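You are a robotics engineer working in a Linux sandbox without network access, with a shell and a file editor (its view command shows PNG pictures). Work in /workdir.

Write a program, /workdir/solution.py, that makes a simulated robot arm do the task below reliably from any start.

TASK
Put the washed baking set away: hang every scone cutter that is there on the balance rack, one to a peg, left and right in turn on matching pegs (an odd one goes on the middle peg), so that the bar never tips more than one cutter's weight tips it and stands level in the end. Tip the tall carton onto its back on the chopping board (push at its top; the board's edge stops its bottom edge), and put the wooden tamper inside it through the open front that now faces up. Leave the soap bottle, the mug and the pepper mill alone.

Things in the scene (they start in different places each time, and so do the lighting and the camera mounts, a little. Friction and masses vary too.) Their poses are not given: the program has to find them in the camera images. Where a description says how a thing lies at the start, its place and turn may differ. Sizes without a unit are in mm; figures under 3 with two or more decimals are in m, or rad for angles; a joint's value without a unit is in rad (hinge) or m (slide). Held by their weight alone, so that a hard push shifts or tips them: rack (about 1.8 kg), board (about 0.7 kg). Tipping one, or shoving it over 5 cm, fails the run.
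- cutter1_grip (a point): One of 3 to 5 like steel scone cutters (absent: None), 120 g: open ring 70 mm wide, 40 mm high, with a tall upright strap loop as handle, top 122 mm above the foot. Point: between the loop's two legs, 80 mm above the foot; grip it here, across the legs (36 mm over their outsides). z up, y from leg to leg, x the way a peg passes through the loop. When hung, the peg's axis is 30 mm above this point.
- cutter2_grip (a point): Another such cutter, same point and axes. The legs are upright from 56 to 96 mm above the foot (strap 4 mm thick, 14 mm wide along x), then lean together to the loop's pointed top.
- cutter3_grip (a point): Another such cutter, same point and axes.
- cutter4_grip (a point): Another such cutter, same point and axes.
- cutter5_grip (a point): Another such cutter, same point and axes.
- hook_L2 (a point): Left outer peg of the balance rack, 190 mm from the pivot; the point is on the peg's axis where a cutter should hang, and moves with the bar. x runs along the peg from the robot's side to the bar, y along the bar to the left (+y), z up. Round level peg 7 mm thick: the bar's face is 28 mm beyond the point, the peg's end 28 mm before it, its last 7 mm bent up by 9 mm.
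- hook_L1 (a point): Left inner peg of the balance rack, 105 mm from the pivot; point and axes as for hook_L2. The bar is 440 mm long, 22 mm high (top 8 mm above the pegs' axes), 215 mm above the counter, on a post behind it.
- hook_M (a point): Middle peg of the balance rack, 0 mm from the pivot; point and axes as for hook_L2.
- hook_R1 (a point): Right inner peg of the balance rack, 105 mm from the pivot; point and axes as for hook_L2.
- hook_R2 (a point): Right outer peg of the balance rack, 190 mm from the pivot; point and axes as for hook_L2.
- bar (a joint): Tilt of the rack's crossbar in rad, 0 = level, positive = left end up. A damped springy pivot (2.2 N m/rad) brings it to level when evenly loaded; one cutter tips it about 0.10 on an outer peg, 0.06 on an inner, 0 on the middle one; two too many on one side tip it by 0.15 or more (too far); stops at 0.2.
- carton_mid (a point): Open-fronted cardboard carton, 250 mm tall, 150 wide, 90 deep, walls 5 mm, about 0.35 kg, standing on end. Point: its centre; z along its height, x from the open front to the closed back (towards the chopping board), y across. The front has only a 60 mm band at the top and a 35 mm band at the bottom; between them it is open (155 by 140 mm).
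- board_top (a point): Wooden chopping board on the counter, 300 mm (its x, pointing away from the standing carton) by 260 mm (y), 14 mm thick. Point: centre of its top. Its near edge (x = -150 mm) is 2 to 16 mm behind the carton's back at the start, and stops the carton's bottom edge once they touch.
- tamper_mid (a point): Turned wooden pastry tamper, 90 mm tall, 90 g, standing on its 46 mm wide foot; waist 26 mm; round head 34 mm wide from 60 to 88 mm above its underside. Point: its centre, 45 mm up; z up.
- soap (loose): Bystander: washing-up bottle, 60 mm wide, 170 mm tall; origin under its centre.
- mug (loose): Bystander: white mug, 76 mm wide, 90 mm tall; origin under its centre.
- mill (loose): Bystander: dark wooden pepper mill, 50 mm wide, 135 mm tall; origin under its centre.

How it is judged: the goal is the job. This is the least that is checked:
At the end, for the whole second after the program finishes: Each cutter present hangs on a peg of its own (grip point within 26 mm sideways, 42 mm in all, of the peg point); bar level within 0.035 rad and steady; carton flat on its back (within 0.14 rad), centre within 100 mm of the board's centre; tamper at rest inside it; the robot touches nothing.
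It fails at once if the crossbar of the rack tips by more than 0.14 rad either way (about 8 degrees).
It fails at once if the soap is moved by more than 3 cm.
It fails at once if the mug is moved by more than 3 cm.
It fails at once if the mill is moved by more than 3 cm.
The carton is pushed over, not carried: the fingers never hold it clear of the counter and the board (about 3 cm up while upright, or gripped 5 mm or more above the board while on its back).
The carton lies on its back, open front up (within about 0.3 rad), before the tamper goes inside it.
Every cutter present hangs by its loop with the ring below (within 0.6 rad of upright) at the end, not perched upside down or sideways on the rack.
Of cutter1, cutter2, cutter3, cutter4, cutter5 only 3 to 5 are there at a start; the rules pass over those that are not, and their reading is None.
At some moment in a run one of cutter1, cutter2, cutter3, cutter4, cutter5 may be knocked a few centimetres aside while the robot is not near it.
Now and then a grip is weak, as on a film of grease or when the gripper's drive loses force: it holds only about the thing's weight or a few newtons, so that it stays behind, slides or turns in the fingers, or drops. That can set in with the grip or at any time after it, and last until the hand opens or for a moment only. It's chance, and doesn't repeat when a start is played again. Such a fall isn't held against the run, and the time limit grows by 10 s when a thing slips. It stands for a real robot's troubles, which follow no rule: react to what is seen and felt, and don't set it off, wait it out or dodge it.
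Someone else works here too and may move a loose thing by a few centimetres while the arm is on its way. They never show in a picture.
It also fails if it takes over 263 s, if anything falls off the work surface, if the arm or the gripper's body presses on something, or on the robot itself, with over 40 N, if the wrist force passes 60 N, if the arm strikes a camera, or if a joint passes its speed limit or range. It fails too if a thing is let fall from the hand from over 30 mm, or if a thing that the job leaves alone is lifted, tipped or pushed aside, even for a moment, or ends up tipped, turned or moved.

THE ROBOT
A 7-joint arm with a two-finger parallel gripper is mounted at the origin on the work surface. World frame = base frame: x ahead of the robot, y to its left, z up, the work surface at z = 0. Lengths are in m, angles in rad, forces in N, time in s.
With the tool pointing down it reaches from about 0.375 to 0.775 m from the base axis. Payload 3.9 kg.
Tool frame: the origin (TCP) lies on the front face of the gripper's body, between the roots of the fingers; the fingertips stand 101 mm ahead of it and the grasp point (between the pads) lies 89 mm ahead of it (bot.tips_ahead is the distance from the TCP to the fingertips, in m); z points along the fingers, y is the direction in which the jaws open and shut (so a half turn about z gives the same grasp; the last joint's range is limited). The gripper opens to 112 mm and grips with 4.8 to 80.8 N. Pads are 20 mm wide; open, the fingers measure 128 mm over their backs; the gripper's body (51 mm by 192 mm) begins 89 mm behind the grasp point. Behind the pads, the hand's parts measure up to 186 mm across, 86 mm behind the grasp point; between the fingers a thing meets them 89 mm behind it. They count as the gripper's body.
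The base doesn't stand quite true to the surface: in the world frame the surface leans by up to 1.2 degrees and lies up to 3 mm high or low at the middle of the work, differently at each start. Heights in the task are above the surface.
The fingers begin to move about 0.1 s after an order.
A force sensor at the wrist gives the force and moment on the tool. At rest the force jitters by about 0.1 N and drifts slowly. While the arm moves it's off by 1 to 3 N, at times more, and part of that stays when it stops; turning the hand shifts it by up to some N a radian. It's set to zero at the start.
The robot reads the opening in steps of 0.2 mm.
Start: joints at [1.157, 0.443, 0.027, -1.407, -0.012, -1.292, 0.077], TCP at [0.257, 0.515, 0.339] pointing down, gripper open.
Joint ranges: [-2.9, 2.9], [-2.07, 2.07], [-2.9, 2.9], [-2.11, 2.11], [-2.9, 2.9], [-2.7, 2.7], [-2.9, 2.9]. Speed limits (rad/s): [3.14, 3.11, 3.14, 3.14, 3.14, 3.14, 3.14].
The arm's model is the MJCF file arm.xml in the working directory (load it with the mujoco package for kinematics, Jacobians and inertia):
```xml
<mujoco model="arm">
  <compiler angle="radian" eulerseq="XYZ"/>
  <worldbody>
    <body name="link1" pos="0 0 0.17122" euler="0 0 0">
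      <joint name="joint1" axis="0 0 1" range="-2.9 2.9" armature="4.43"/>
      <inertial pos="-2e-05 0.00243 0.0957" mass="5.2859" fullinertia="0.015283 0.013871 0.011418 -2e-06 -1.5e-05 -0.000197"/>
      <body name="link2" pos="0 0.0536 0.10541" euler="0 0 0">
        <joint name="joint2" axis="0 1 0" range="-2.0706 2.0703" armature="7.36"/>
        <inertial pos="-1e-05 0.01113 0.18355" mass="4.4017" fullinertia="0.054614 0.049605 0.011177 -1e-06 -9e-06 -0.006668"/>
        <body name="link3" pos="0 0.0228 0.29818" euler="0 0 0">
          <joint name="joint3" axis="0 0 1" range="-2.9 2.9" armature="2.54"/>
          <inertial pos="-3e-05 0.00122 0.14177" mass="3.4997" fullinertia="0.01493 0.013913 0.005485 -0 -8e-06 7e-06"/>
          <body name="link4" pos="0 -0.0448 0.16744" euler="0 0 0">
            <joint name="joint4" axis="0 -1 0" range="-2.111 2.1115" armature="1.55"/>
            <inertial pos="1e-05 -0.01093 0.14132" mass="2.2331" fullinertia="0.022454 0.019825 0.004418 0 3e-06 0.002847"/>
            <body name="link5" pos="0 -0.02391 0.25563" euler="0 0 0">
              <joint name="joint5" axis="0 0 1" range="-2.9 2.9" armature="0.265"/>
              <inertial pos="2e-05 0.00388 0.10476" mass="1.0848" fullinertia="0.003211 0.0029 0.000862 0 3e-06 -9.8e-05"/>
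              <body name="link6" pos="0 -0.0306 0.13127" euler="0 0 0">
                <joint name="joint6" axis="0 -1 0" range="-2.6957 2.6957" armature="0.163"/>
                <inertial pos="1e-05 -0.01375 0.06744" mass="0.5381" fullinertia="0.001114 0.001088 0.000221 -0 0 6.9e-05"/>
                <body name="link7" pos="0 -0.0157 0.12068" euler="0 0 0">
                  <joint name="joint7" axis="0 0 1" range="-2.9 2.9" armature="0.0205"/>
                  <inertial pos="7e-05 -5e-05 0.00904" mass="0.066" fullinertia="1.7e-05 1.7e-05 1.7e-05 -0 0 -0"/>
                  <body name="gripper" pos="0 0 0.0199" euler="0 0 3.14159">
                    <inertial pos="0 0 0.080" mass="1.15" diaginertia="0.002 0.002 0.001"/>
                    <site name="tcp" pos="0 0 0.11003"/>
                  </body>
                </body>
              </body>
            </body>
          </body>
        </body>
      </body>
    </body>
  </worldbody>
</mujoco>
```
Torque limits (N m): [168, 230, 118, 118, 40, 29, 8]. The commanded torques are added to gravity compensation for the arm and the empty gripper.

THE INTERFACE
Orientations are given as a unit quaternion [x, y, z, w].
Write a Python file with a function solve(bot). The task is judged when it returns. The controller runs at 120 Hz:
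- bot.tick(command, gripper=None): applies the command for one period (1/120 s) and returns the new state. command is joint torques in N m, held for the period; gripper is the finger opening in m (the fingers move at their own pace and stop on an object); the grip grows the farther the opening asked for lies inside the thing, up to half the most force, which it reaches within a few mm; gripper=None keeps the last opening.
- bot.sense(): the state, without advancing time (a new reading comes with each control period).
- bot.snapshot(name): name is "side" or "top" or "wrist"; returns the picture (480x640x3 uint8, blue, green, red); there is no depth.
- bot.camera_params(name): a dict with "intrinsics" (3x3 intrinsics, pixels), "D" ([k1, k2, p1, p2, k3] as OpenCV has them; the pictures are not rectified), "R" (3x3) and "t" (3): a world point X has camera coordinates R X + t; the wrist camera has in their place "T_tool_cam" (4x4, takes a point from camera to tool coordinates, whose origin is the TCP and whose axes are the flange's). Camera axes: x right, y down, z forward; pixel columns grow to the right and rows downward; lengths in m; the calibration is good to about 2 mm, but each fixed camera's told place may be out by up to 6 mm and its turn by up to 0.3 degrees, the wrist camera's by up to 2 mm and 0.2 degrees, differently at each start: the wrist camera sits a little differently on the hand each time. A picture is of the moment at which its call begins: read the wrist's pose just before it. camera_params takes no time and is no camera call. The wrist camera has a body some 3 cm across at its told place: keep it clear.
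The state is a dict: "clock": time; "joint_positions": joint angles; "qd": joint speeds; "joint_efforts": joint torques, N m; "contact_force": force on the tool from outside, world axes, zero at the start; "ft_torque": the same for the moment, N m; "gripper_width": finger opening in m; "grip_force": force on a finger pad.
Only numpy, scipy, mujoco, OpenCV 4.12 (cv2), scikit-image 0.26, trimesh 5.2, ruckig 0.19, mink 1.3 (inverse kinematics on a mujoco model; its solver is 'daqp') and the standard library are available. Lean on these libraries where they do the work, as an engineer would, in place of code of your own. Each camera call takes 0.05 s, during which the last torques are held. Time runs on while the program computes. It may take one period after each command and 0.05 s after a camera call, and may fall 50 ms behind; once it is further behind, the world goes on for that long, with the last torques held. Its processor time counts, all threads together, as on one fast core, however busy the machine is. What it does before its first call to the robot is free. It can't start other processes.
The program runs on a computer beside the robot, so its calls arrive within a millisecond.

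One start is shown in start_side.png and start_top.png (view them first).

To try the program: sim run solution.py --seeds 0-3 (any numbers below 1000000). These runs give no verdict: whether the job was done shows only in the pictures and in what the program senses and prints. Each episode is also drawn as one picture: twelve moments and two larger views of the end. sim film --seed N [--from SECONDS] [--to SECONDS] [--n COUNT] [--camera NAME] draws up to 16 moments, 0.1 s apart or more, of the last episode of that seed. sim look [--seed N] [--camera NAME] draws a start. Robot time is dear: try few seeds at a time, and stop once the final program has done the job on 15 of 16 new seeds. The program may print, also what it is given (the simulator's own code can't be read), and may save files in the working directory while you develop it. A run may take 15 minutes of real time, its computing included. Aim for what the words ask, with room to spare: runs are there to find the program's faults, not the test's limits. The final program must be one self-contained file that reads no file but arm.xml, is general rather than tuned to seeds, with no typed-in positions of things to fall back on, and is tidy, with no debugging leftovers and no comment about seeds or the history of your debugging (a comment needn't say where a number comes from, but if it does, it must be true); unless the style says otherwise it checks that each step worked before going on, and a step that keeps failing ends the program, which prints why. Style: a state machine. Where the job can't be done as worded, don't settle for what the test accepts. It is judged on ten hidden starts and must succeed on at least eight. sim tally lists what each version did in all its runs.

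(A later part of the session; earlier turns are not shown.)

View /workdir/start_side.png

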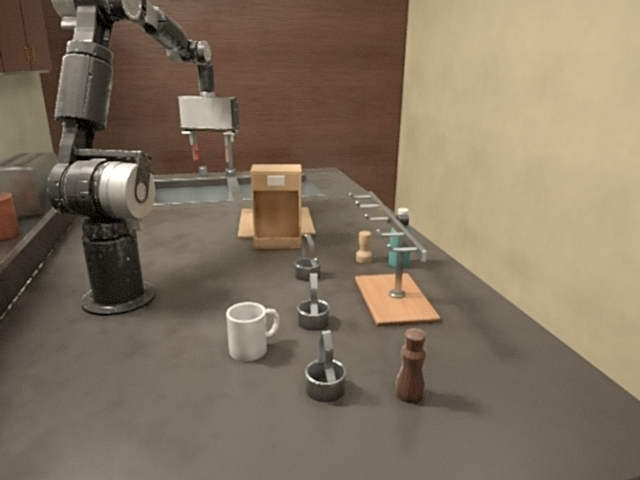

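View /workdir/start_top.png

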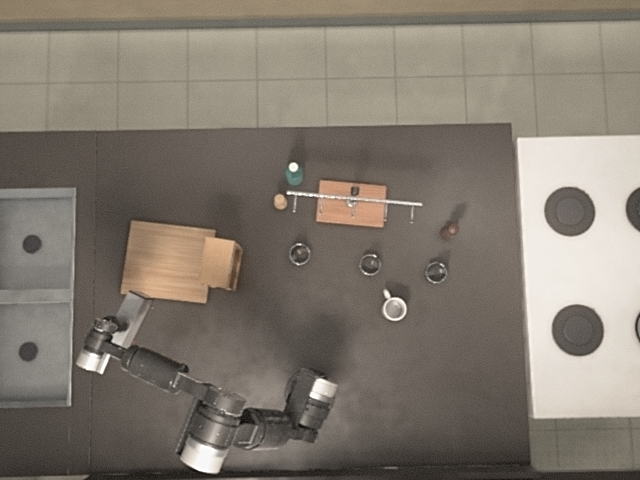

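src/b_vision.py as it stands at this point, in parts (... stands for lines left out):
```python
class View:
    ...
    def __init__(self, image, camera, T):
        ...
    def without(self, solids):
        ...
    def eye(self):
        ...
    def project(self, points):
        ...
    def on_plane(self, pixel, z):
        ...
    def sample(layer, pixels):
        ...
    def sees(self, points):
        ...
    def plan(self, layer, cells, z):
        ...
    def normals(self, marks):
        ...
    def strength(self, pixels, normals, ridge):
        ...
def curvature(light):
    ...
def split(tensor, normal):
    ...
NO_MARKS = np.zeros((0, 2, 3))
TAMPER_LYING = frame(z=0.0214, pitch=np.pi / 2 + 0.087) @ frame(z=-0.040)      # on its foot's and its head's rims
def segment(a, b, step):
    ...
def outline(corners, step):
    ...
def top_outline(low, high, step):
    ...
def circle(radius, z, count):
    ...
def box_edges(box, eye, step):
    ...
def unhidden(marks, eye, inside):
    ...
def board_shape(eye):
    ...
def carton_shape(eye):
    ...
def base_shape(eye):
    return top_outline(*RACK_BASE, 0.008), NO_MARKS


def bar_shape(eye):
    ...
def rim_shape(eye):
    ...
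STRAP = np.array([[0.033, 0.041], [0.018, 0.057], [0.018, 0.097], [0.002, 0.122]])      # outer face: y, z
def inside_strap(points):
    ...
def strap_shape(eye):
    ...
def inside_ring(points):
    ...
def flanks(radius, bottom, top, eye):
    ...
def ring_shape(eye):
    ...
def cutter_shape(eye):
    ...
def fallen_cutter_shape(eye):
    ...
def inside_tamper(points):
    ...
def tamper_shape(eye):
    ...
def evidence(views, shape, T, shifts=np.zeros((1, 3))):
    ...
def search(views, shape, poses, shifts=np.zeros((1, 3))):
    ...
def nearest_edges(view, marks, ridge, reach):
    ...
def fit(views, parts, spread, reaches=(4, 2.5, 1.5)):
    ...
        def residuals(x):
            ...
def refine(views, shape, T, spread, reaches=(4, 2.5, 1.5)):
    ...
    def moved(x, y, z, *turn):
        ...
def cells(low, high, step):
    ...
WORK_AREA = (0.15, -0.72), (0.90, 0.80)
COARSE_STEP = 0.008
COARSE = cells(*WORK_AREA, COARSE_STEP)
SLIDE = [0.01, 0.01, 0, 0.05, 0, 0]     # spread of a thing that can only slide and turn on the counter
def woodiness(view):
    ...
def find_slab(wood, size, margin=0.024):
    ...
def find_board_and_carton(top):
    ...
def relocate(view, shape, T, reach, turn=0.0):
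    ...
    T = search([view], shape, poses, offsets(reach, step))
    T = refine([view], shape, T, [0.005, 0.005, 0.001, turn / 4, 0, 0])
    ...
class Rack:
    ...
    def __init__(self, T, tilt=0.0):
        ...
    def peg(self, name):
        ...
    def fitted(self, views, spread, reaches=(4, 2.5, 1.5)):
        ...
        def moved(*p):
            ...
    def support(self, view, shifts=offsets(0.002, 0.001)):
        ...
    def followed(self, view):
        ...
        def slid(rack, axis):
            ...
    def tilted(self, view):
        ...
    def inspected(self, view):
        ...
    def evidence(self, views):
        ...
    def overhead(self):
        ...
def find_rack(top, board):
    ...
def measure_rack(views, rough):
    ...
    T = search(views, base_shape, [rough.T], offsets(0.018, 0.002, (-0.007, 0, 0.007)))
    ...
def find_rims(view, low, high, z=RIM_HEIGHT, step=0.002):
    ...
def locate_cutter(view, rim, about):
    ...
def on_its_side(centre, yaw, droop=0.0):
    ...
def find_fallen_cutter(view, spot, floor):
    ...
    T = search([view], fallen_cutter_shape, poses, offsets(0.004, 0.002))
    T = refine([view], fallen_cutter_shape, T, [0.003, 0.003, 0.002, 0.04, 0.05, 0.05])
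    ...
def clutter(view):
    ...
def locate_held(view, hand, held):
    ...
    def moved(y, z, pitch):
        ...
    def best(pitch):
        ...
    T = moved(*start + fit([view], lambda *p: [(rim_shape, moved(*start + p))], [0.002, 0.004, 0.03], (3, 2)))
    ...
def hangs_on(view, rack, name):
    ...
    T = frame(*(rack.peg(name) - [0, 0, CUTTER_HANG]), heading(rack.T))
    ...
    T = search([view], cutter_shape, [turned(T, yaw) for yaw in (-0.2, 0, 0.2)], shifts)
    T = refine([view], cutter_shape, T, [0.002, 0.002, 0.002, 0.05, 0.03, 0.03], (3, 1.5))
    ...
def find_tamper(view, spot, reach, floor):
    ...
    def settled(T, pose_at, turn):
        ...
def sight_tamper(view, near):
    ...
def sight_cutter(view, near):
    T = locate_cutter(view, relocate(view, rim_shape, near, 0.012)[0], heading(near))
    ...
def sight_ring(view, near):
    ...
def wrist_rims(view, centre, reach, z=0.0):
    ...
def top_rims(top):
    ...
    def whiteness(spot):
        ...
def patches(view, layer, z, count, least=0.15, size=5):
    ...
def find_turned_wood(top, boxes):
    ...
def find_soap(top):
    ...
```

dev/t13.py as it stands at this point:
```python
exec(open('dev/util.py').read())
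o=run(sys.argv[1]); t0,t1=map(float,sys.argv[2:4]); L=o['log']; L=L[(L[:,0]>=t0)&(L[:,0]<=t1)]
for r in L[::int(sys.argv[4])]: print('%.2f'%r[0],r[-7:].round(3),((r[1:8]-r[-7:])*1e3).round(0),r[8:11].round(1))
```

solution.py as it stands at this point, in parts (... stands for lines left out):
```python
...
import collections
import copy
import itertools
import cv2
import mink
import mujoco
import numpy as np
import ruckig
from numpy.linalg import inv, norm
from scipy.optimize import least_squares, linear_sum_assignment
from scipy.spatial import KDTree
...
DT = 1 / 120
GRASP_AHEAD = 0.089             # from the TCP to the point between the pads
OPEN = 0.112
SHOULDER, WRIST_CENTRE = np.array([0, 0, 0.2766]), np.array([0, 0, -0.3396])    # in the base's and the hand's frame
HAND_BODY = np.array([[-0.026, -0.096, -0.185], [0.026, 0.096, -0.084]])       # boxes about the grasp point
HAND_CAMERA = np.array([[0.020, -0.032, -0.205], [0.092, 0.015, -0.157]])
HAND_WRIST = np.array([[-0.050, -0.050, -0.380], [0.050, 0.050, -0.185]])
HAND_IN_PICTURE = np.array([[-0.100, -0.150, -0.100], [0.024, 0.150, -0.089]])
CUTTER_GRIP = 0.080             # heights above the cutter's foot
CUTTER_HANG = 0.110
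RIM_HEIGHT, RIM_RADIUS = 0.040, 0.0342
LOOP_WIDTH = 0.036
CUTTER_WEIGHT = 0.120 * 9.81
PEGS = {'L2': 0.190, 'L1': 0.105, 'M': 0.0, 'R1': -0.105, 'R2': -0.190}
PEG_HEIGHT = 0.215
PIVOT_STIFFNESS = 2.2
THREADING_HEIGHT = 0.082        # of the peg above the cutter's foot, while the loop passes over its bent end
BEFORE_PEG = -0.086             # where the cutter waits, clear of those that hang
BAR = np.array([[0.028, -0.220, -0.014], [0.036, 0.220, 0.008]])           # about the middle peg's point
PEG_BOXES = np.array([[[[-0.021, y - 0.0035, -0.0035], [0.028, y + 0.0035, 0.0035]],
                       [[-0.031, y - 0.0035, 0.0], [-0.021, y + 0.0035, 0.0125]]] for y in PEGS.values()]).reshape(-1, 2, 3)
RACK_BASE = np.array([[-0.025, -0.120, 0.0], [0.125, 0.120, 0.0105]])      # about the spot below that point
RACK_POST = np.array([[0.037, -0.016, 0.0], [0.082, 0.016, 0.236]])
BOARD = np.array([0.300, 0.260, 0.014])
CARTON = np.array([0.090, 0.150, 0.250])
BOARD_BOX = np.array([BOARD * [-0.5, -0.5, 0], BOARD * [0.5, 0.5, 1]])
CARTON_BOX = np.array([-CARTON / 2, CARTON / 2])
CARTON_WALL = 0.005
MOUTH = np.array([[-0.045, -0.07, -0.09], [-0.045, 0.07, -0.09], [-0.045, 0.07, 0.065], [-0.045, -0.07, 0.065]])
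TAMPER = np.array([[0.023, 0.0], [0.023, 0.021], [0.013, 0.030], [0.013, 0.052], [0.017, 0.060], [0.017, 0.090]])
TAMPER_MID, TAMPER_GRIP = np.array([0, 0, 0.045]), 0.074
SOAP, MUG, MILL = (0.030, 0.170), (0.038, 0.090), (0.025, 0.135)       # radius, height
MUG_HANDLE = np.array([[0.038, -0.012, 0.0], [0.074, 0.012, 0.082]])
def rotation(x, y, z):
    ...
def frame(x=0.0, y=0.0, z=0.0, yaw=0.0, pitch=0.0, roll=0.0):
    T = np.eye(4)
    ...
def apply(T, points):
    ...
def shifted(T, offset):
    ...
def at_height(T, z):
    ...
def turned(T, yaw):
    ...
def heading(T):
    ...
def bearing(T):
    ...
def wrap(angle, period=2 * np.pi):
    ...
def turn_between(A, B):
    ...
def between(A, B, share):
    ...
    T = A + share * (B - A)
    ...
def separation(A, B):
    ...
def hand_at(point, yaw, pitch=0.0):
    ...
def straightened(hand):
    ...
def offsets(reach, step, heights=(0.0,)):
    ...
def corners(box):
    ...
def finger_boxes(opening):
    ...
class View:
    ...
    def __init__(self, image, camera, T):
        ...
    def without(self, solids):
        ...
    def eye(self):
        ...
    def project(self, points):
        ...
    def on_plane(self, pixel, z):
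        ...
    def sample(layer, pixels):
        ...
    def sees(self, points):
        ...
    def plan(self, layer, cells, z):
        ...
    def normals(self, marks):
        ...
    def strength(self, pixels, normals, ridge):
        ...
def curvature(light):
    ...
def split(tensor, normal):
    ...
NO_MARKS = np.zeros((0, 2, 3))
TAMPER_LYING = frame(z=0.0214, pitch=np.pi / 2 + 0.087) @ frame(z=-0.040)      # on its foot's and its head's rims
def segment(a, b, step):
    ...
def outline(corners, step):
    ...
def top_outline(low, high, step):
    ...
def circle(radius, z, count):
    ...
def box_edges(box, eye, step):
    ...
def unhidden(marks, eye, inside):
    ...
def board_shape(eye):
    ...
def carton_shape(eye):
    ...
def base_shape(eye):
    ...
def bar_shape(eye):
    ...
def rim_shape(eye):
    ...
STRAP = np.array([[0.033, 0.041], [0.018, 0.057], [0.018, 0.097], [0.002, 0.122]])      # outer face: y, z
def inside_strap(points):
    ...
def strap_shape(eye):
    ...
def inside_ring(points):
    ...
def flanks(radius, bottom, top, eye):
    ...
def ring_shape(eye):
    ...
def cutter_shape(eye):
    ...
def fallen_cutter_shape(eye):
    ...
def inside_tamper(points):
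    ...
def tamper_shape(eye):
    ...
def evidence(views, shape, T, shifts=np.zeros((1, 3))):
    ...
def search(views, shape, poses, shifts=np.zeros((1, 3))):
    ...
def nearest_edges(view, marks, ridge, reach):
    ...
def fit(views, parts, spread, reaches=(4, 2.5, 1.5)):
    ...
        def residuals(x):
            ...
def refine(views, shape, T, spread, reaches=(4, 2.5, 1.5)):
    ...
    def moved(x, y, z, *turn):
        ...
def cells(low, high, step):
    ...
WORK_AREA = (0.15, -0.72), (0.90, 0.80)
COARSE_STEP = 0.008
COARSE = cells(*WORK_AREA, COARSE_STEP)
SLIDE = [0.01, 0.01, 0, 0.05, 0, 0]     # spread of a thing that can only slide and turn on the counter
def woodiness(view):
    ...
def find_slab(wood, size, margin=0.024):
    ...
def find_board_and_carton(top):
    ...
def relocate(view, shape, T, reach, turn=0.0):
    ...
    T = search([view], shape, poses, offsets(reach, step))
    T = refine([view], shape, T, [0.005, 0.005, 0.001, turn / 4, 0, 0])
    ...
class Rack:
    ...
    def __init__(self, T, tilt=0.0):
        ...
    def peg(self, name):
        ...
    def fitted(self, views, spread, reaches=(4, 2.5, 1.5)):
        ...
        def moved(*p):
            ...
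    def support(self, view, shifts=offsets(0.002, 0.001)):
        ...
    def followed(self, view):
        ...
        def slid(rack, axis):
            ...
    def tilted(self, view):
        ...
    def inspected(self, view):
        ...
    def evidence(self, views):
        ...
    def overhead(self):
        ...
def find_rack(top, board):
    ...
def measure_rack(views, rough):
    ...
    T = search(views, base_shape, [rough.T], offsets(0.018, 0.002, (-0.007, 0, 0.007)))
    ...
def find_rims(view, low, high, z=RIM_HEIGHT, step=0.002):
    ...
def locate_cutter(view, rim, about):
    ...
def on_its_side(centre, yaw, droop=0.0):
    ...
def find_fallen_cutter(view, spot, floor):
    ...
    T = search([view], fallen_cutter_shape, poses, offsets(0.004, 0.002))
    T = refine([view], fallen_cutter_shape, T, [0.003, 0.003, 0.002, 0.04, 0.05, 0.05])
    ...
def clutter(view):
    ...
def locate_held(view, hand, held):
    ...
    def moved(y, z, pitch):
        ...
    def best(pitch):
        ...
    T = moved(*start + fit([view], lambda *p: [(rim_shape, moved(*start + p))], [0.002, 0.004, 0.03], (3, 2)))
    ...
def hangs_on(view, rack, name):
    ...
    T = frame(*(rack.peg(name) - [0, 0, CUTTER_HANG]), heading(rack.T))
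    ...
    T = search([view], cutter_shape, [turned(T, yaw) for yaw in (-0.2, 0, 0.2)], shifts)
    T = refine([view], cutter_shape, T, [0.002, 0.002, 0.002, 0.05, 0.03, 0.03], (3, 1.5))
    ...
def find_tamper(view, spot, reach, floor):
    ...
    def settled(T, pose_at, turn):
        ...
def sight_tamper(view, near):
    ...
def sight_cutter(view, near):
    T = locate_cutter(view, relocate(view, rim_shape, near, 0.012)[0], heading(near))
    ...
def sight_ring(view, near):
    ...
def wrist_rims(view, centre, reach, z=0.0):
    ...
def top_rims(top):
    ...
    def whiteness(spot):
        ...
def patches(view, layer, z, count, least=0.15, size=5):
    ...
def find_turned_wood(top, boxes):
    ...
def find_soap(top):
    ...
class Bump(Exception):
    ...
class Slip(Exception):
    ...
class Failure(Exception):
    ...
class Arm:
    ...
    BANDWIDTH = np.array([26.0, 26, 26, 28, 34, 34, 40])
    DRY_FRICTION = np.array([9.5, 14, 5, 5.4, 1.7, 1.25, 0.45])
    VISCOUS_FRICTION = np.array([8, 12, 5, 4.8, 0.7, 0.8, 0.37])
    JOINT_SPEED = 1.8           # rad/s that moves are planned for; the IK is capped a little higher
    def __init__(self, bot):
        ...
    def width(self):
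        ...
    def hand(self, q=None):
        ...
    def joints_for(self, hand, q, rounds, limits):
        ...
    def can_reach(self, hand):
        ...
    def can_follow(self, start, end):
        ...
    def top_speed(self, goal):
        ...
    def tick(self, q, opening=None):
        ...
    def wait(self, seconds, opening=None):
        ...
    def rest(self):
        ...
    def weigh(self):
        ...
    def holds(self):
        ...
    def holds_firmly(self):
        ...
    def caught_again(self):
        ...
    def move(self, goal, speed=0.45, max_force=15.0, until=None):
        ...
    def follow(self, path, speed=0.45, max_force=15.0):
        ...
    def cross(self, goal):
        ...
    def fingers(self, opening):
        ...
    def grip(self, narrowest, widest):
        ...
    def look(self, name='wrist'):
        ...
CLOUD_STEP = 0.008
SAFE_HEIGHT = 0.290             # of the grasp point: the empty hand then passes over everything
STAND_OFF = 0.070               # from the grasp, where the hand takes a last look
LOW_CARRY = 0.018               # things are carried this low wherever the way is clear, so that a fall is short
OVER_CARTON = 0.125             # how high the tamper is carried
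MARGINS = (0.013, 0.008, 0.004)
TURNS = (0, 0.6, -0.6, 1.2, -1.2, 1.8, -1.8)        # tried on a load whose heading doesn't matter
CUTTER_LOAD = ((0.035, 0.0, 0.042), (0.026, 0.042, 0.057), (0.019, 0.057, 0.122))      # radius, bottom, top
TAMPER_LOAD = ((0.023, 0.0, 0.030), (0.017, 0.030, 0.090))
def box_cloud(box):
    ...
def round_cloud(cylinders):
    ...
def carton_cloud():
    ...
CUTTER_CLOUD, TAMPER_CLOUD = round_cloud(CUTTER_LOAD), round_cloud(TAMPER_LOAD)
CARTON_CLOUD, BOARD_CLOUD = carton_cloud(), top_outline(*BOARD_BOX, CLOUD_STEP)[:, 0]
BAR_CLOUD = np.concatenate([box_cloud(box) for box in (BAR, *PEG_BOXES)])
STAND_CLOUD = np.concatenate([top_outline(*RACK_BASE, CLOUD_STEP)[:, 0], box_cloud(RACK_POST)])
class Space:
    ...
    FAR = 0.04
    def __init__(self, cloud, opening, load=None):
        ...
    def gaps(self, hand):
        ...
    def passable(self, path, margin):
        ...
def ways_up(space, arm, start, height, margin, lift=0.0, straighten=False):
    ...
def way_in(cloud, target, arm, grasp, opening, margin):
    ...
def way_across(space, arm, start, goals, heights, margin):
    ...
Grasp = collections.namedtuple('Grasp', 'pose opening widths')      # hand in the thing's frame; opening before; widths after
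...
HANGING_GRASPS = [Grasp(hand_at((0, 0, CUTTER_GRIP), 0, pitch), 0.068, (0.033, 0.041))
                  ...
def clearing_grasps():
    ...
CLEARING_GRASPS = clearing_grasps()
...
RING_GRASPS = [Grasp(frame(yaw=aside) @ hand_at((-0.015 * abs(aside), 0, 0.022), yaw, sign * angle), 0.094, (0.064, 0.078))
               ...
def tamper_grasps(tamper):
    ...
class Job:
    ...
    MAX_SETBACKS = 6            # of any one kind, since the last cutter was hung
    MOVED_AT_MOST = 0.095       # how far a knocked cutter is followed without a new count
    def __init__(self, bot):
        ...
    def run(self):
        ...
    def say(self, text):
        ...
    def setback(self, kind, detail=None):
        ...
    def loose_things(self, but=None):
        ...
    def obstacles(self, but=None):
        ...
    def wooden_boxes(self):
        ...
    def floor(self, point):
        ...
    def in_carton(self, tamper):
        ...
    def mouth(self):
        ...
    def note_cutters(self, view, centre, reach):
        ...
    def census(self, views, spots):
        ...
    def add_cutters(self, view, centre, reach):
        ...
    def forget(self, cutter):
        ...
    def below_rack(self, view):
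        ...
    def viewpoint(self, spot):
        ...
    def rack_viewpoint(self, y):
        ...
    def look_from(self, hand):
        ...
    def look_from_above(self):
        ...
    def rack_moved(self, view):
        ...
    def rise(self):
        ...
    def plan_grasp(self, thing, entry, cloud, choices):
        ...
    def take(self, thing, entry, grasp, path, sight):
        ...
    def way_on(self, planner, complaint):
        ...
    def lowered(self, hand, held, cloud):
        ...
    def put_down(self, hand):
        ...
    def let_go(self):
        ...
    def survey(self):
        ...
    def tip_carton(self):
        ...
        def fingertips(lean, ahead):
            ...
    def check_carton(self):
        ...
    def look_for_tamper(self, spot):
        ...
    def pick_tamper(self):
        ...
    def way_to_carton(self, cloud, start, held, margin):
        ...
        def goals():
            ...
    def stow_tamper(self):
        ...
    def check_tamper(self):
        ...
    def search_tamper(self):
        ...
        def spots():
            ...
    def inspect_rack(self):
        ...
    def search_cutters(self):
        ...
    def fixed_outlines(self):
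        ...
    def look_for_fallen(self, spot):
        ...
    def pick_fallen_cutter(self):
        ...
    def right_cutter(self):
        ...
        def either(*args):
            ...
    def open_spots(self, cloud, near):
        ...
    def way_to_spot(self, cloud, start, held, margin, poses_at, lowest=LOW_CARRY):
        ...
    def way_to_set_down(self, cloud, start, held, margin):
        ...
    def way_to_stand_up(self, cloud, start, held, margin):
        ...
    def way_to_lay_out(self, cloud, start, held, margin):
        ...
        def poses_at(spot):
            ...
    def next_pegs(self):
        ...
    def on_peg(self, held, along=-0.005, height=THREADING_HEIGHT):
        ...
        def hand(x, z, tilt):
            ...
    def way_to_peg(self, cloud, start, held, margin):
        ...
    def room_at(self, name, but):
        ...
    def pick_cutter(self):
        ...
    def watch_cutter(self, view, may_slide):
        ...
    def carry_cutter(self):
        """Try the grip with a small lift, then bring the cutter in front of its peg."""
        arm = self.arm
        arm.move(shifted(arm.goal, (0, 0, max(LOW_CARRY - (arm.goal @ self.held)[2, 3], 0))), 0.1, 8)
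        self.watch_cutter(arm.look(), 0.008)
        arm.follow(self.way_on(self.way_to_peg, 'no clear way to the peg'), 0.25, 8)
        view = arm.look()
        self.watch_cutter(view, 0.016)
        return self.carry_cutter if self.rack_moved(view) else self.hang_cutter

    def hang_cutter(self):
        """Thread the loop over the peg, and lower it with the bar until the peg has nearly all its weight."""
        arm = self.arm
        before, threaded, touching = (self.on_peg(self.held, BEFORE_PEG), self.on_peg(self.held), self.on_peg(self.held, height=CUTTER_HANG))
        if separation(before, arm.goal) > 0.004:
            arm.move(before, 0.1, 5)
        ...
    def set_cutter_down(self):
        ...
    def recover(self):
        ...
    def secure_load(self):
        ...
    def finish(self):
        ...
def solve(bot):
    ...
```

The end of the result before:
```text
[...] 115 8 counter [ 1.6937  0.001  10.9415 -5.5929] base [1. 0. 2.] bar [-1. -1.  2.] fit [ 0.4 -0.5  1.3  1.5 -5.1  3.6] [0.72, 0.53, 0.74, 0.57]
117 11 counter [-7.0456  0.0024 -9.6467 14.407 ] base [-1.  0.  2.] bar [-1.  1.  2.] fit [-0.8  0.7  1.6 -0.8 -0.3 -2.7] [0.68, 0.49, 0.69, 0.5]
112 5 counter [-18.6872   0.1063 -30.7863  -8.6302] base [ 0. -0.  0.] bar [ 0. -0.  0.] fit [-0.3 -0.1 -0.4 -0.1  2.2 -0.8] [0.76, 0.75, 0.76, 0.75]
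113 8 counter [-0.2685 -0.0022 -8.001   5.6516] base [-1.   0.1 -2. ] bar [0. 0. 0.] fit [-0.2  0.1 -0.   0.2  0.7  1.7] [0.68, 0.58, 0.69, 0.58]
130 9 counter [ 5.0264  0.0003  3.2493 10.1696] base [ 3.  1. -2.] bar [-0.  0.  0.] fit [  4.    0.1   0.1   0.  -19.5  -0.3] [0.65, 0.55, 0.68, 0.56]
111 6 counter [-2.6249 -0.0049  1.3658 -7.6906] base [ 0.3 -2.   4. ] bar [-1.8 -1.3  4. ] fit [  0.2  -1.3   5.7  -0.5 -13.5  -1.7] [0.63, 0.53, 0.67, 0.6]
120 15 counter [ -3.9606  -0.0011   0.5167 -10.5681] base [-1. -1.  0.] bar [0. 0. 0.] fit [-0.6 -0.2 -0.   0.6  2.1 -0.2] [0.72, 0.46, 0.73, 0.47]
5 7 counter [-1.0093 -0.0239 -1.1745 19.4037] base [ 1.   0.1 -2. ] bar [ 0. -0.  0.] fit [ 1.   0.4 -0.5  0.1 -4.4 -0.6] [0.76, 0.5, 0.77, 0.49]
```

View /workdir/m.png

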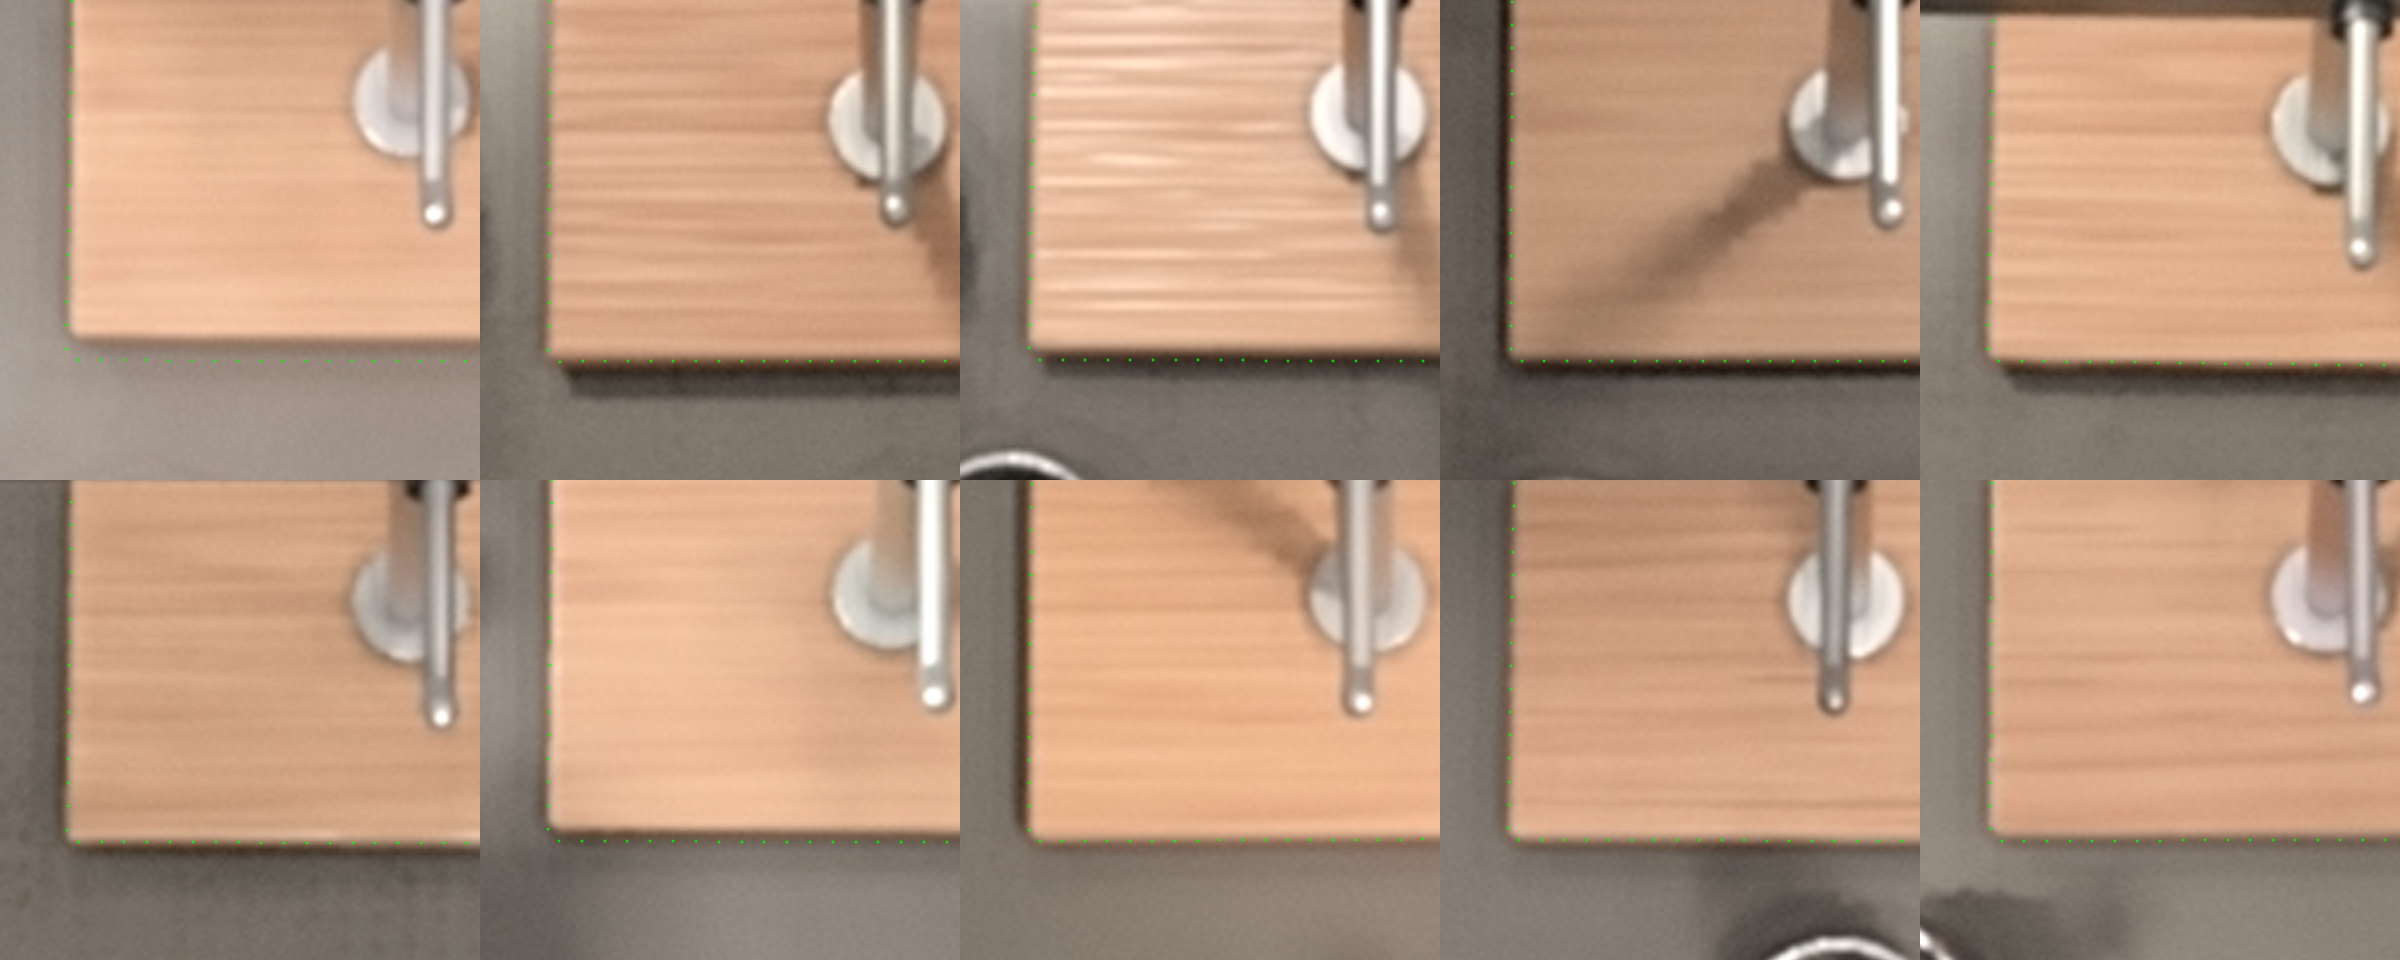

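```bash
cd /workdir && python3 - <<'P'
def sub(f,a,b,n=1):
    s=open(f).read(); assert s.count(a)==n,(f,a,s.count(a)); open(f,'w').write(s.replace(a,b))
sub('src/b_vision.py','''    return top_outline(*RACK_BASE, 0.008), NO_MARKS
''','''    """The top edges of the rack's base, but for where the bar is in the way."""
    marks = top_outline(*RACK_BASE, 0.008)
    x, _, z = marks[:, 0].T
    at_bar_level = x + (eye[0] - x) * (PEG_HEIGHT - z) / (eye[2] - z)
    return marks[np.abs(at_bar_level - BAR[:, 0].mean()) > 0.017], NO_MARKS
''')
P
cat > dev/t16.py <<'P'
exec(open('dev/util.py').read())
for s in sys.argv[1:]:
    o=run(s); S=o['shots']; ks=[k for k,x in enumerate(S) if x['n']=='wrist' and x['t']<min([t for t,n in o['said'] if n=='hang_cutter']+[99])]
    ref=S[6]; V=[]; r=Rack(ref['rack'][0]); P=apply(r.T,top_outline(*RACK_BASE,.008)[:,0])
    for k in ks:
        v=rview(o,k); v.T=inv(ref['counter'])@S[k]['counter']@v.T
        if v.sees(P).mean()>.5 and not(s=='121' and S[k]['t']>33): V.append(v)
    rough=Rack(inv(ref['counter'])@S[1]['rack'][0])
    t=time.process_time(); a=measure_rack(V[:3],rough); t=time.process_time()-t; b=measure_rack(V,rough)
    c=a.fitted(V[:3],[.01,.01,.01,.02,.02,.02,0],(3,2,1.5,1.5))
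    ev=lambda q:[round(float(evidence(V,a,T)[0]),2) for a,T in q.parts]
    f=lambda q:(pr(inv(r.T)@q.T)*1e3).round(1)
    print(s,'%.1fs'%t,'three',f(a),ev(a),'again',f(c),ev(c),'all',f(b),ev(b))
P
python3 dev/t16.py 106 121 115 117 112 113 130 111 120 5
```

```text
106 0.7s three [  9.4  -0.7  -2.3   2.9 -40.2   6.8] [0.75, 0.64] again [  9.4  -0.7  -2.2   3.2 -40.5   7.7] [0.75, 0.64] all [  8.8  -0.6  -2.9   2.4 -35.6   6.4] [0.76, 0.64]
121 0.7s three [ 0.4 -0.   0.4  0.1 -2.9  0.8] [0.76, 0.63] again [ 0.3 -0.1  0.7  0.4 -3.5  1.4] [0.75, 0.62] all [ 0.4  0.2 -1.  -0.3  0.5 -0.4] [0.78, 0.64]
115 0.6s three [  3.5  -0.4   3.1   3.4 -24.4   6.9] [0.77, 0.53] again [  3.5  -0.3   3.2   3.4 -24.4   7. ] [0.77, 0.53] all [  2.7  -0.4   1.3   1.7 -16.1   4.4] [0.79, 0.57]
117 0.8s three [ 0.4  0.7  2.1 -1.2 -6.7 -2.2] [0.71, 0.5] again [ 0.3  1.   2.6 -0.9 -7.7 -1.8] [0.71, 0.49] all [-0.5  0.6  1.7 -1.2 -1.7 -3.6] [0.73, 0.5]
112 0.8s three [-0.1 -0.1 -0.2 -0.3  1.1 -0.5] [0.84, 0.75] again [-0.1 -0.1 -0.2 -0.3  1.  -0.7] [0.84, 0.75] all [-0.2 -0.2 -0.6 -0.5  2.2 -2.1] [0.84, 0.76]
113 0.7s three [ 0.  -0.   0.1  0.1 -0.1  0.1] [0.81, 0.58] again [ 0.  -0.   0.   0.1 -0.1  0.2] [0.81, 0.58] all [-0.2  0.1  0.   0.2  0.7  1.4] [0.81, 0.58]
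130 0.7s three [  4.5  -0.    0.    0.1 -22.1  -0.1] [0.8, 0.55] again [  4.5   0.    0.    0.1 -22.2   0.1] [0.8, 0.55] all [  4.1   0.1   0.   -0.  -20.   -0.4] [0.81, 0.56]
111 0.7s three [ -0.1  -1.6   7.5   1.7 -16.8   4.8] [0.78, 0.56] again [ -0.1  -1.9   7.9   1.4 -17.8   4. ] [0.78, 0.55] all [  0.4  -1.2   5.8  -0.8 -14.6  -1.8] [0.79, 0.6]
120 0.8s three [ 0.2 -0.   0.1  0.  -1.3 -0. ] [0.75, 0.47] again [ 0.2 -0.   0.1 -0.  -1.3 -0. ] [0.75, 0.47] all [-0.4 -0.2 -0.   0.6  1.4 -0.1] [0.76, 0.47]
5 0.6s three [  2.1  -0.    0.4  -0.  -11.1   0.1] [0.78, 0.5] again [  2.1  -0.    0.5   0.1 -11.3   0.4] [0.78, 0.49] all [ 1.3  0.2 -0.2 -0.7 -6.1 -1.8] [0.79, 0.49]
```

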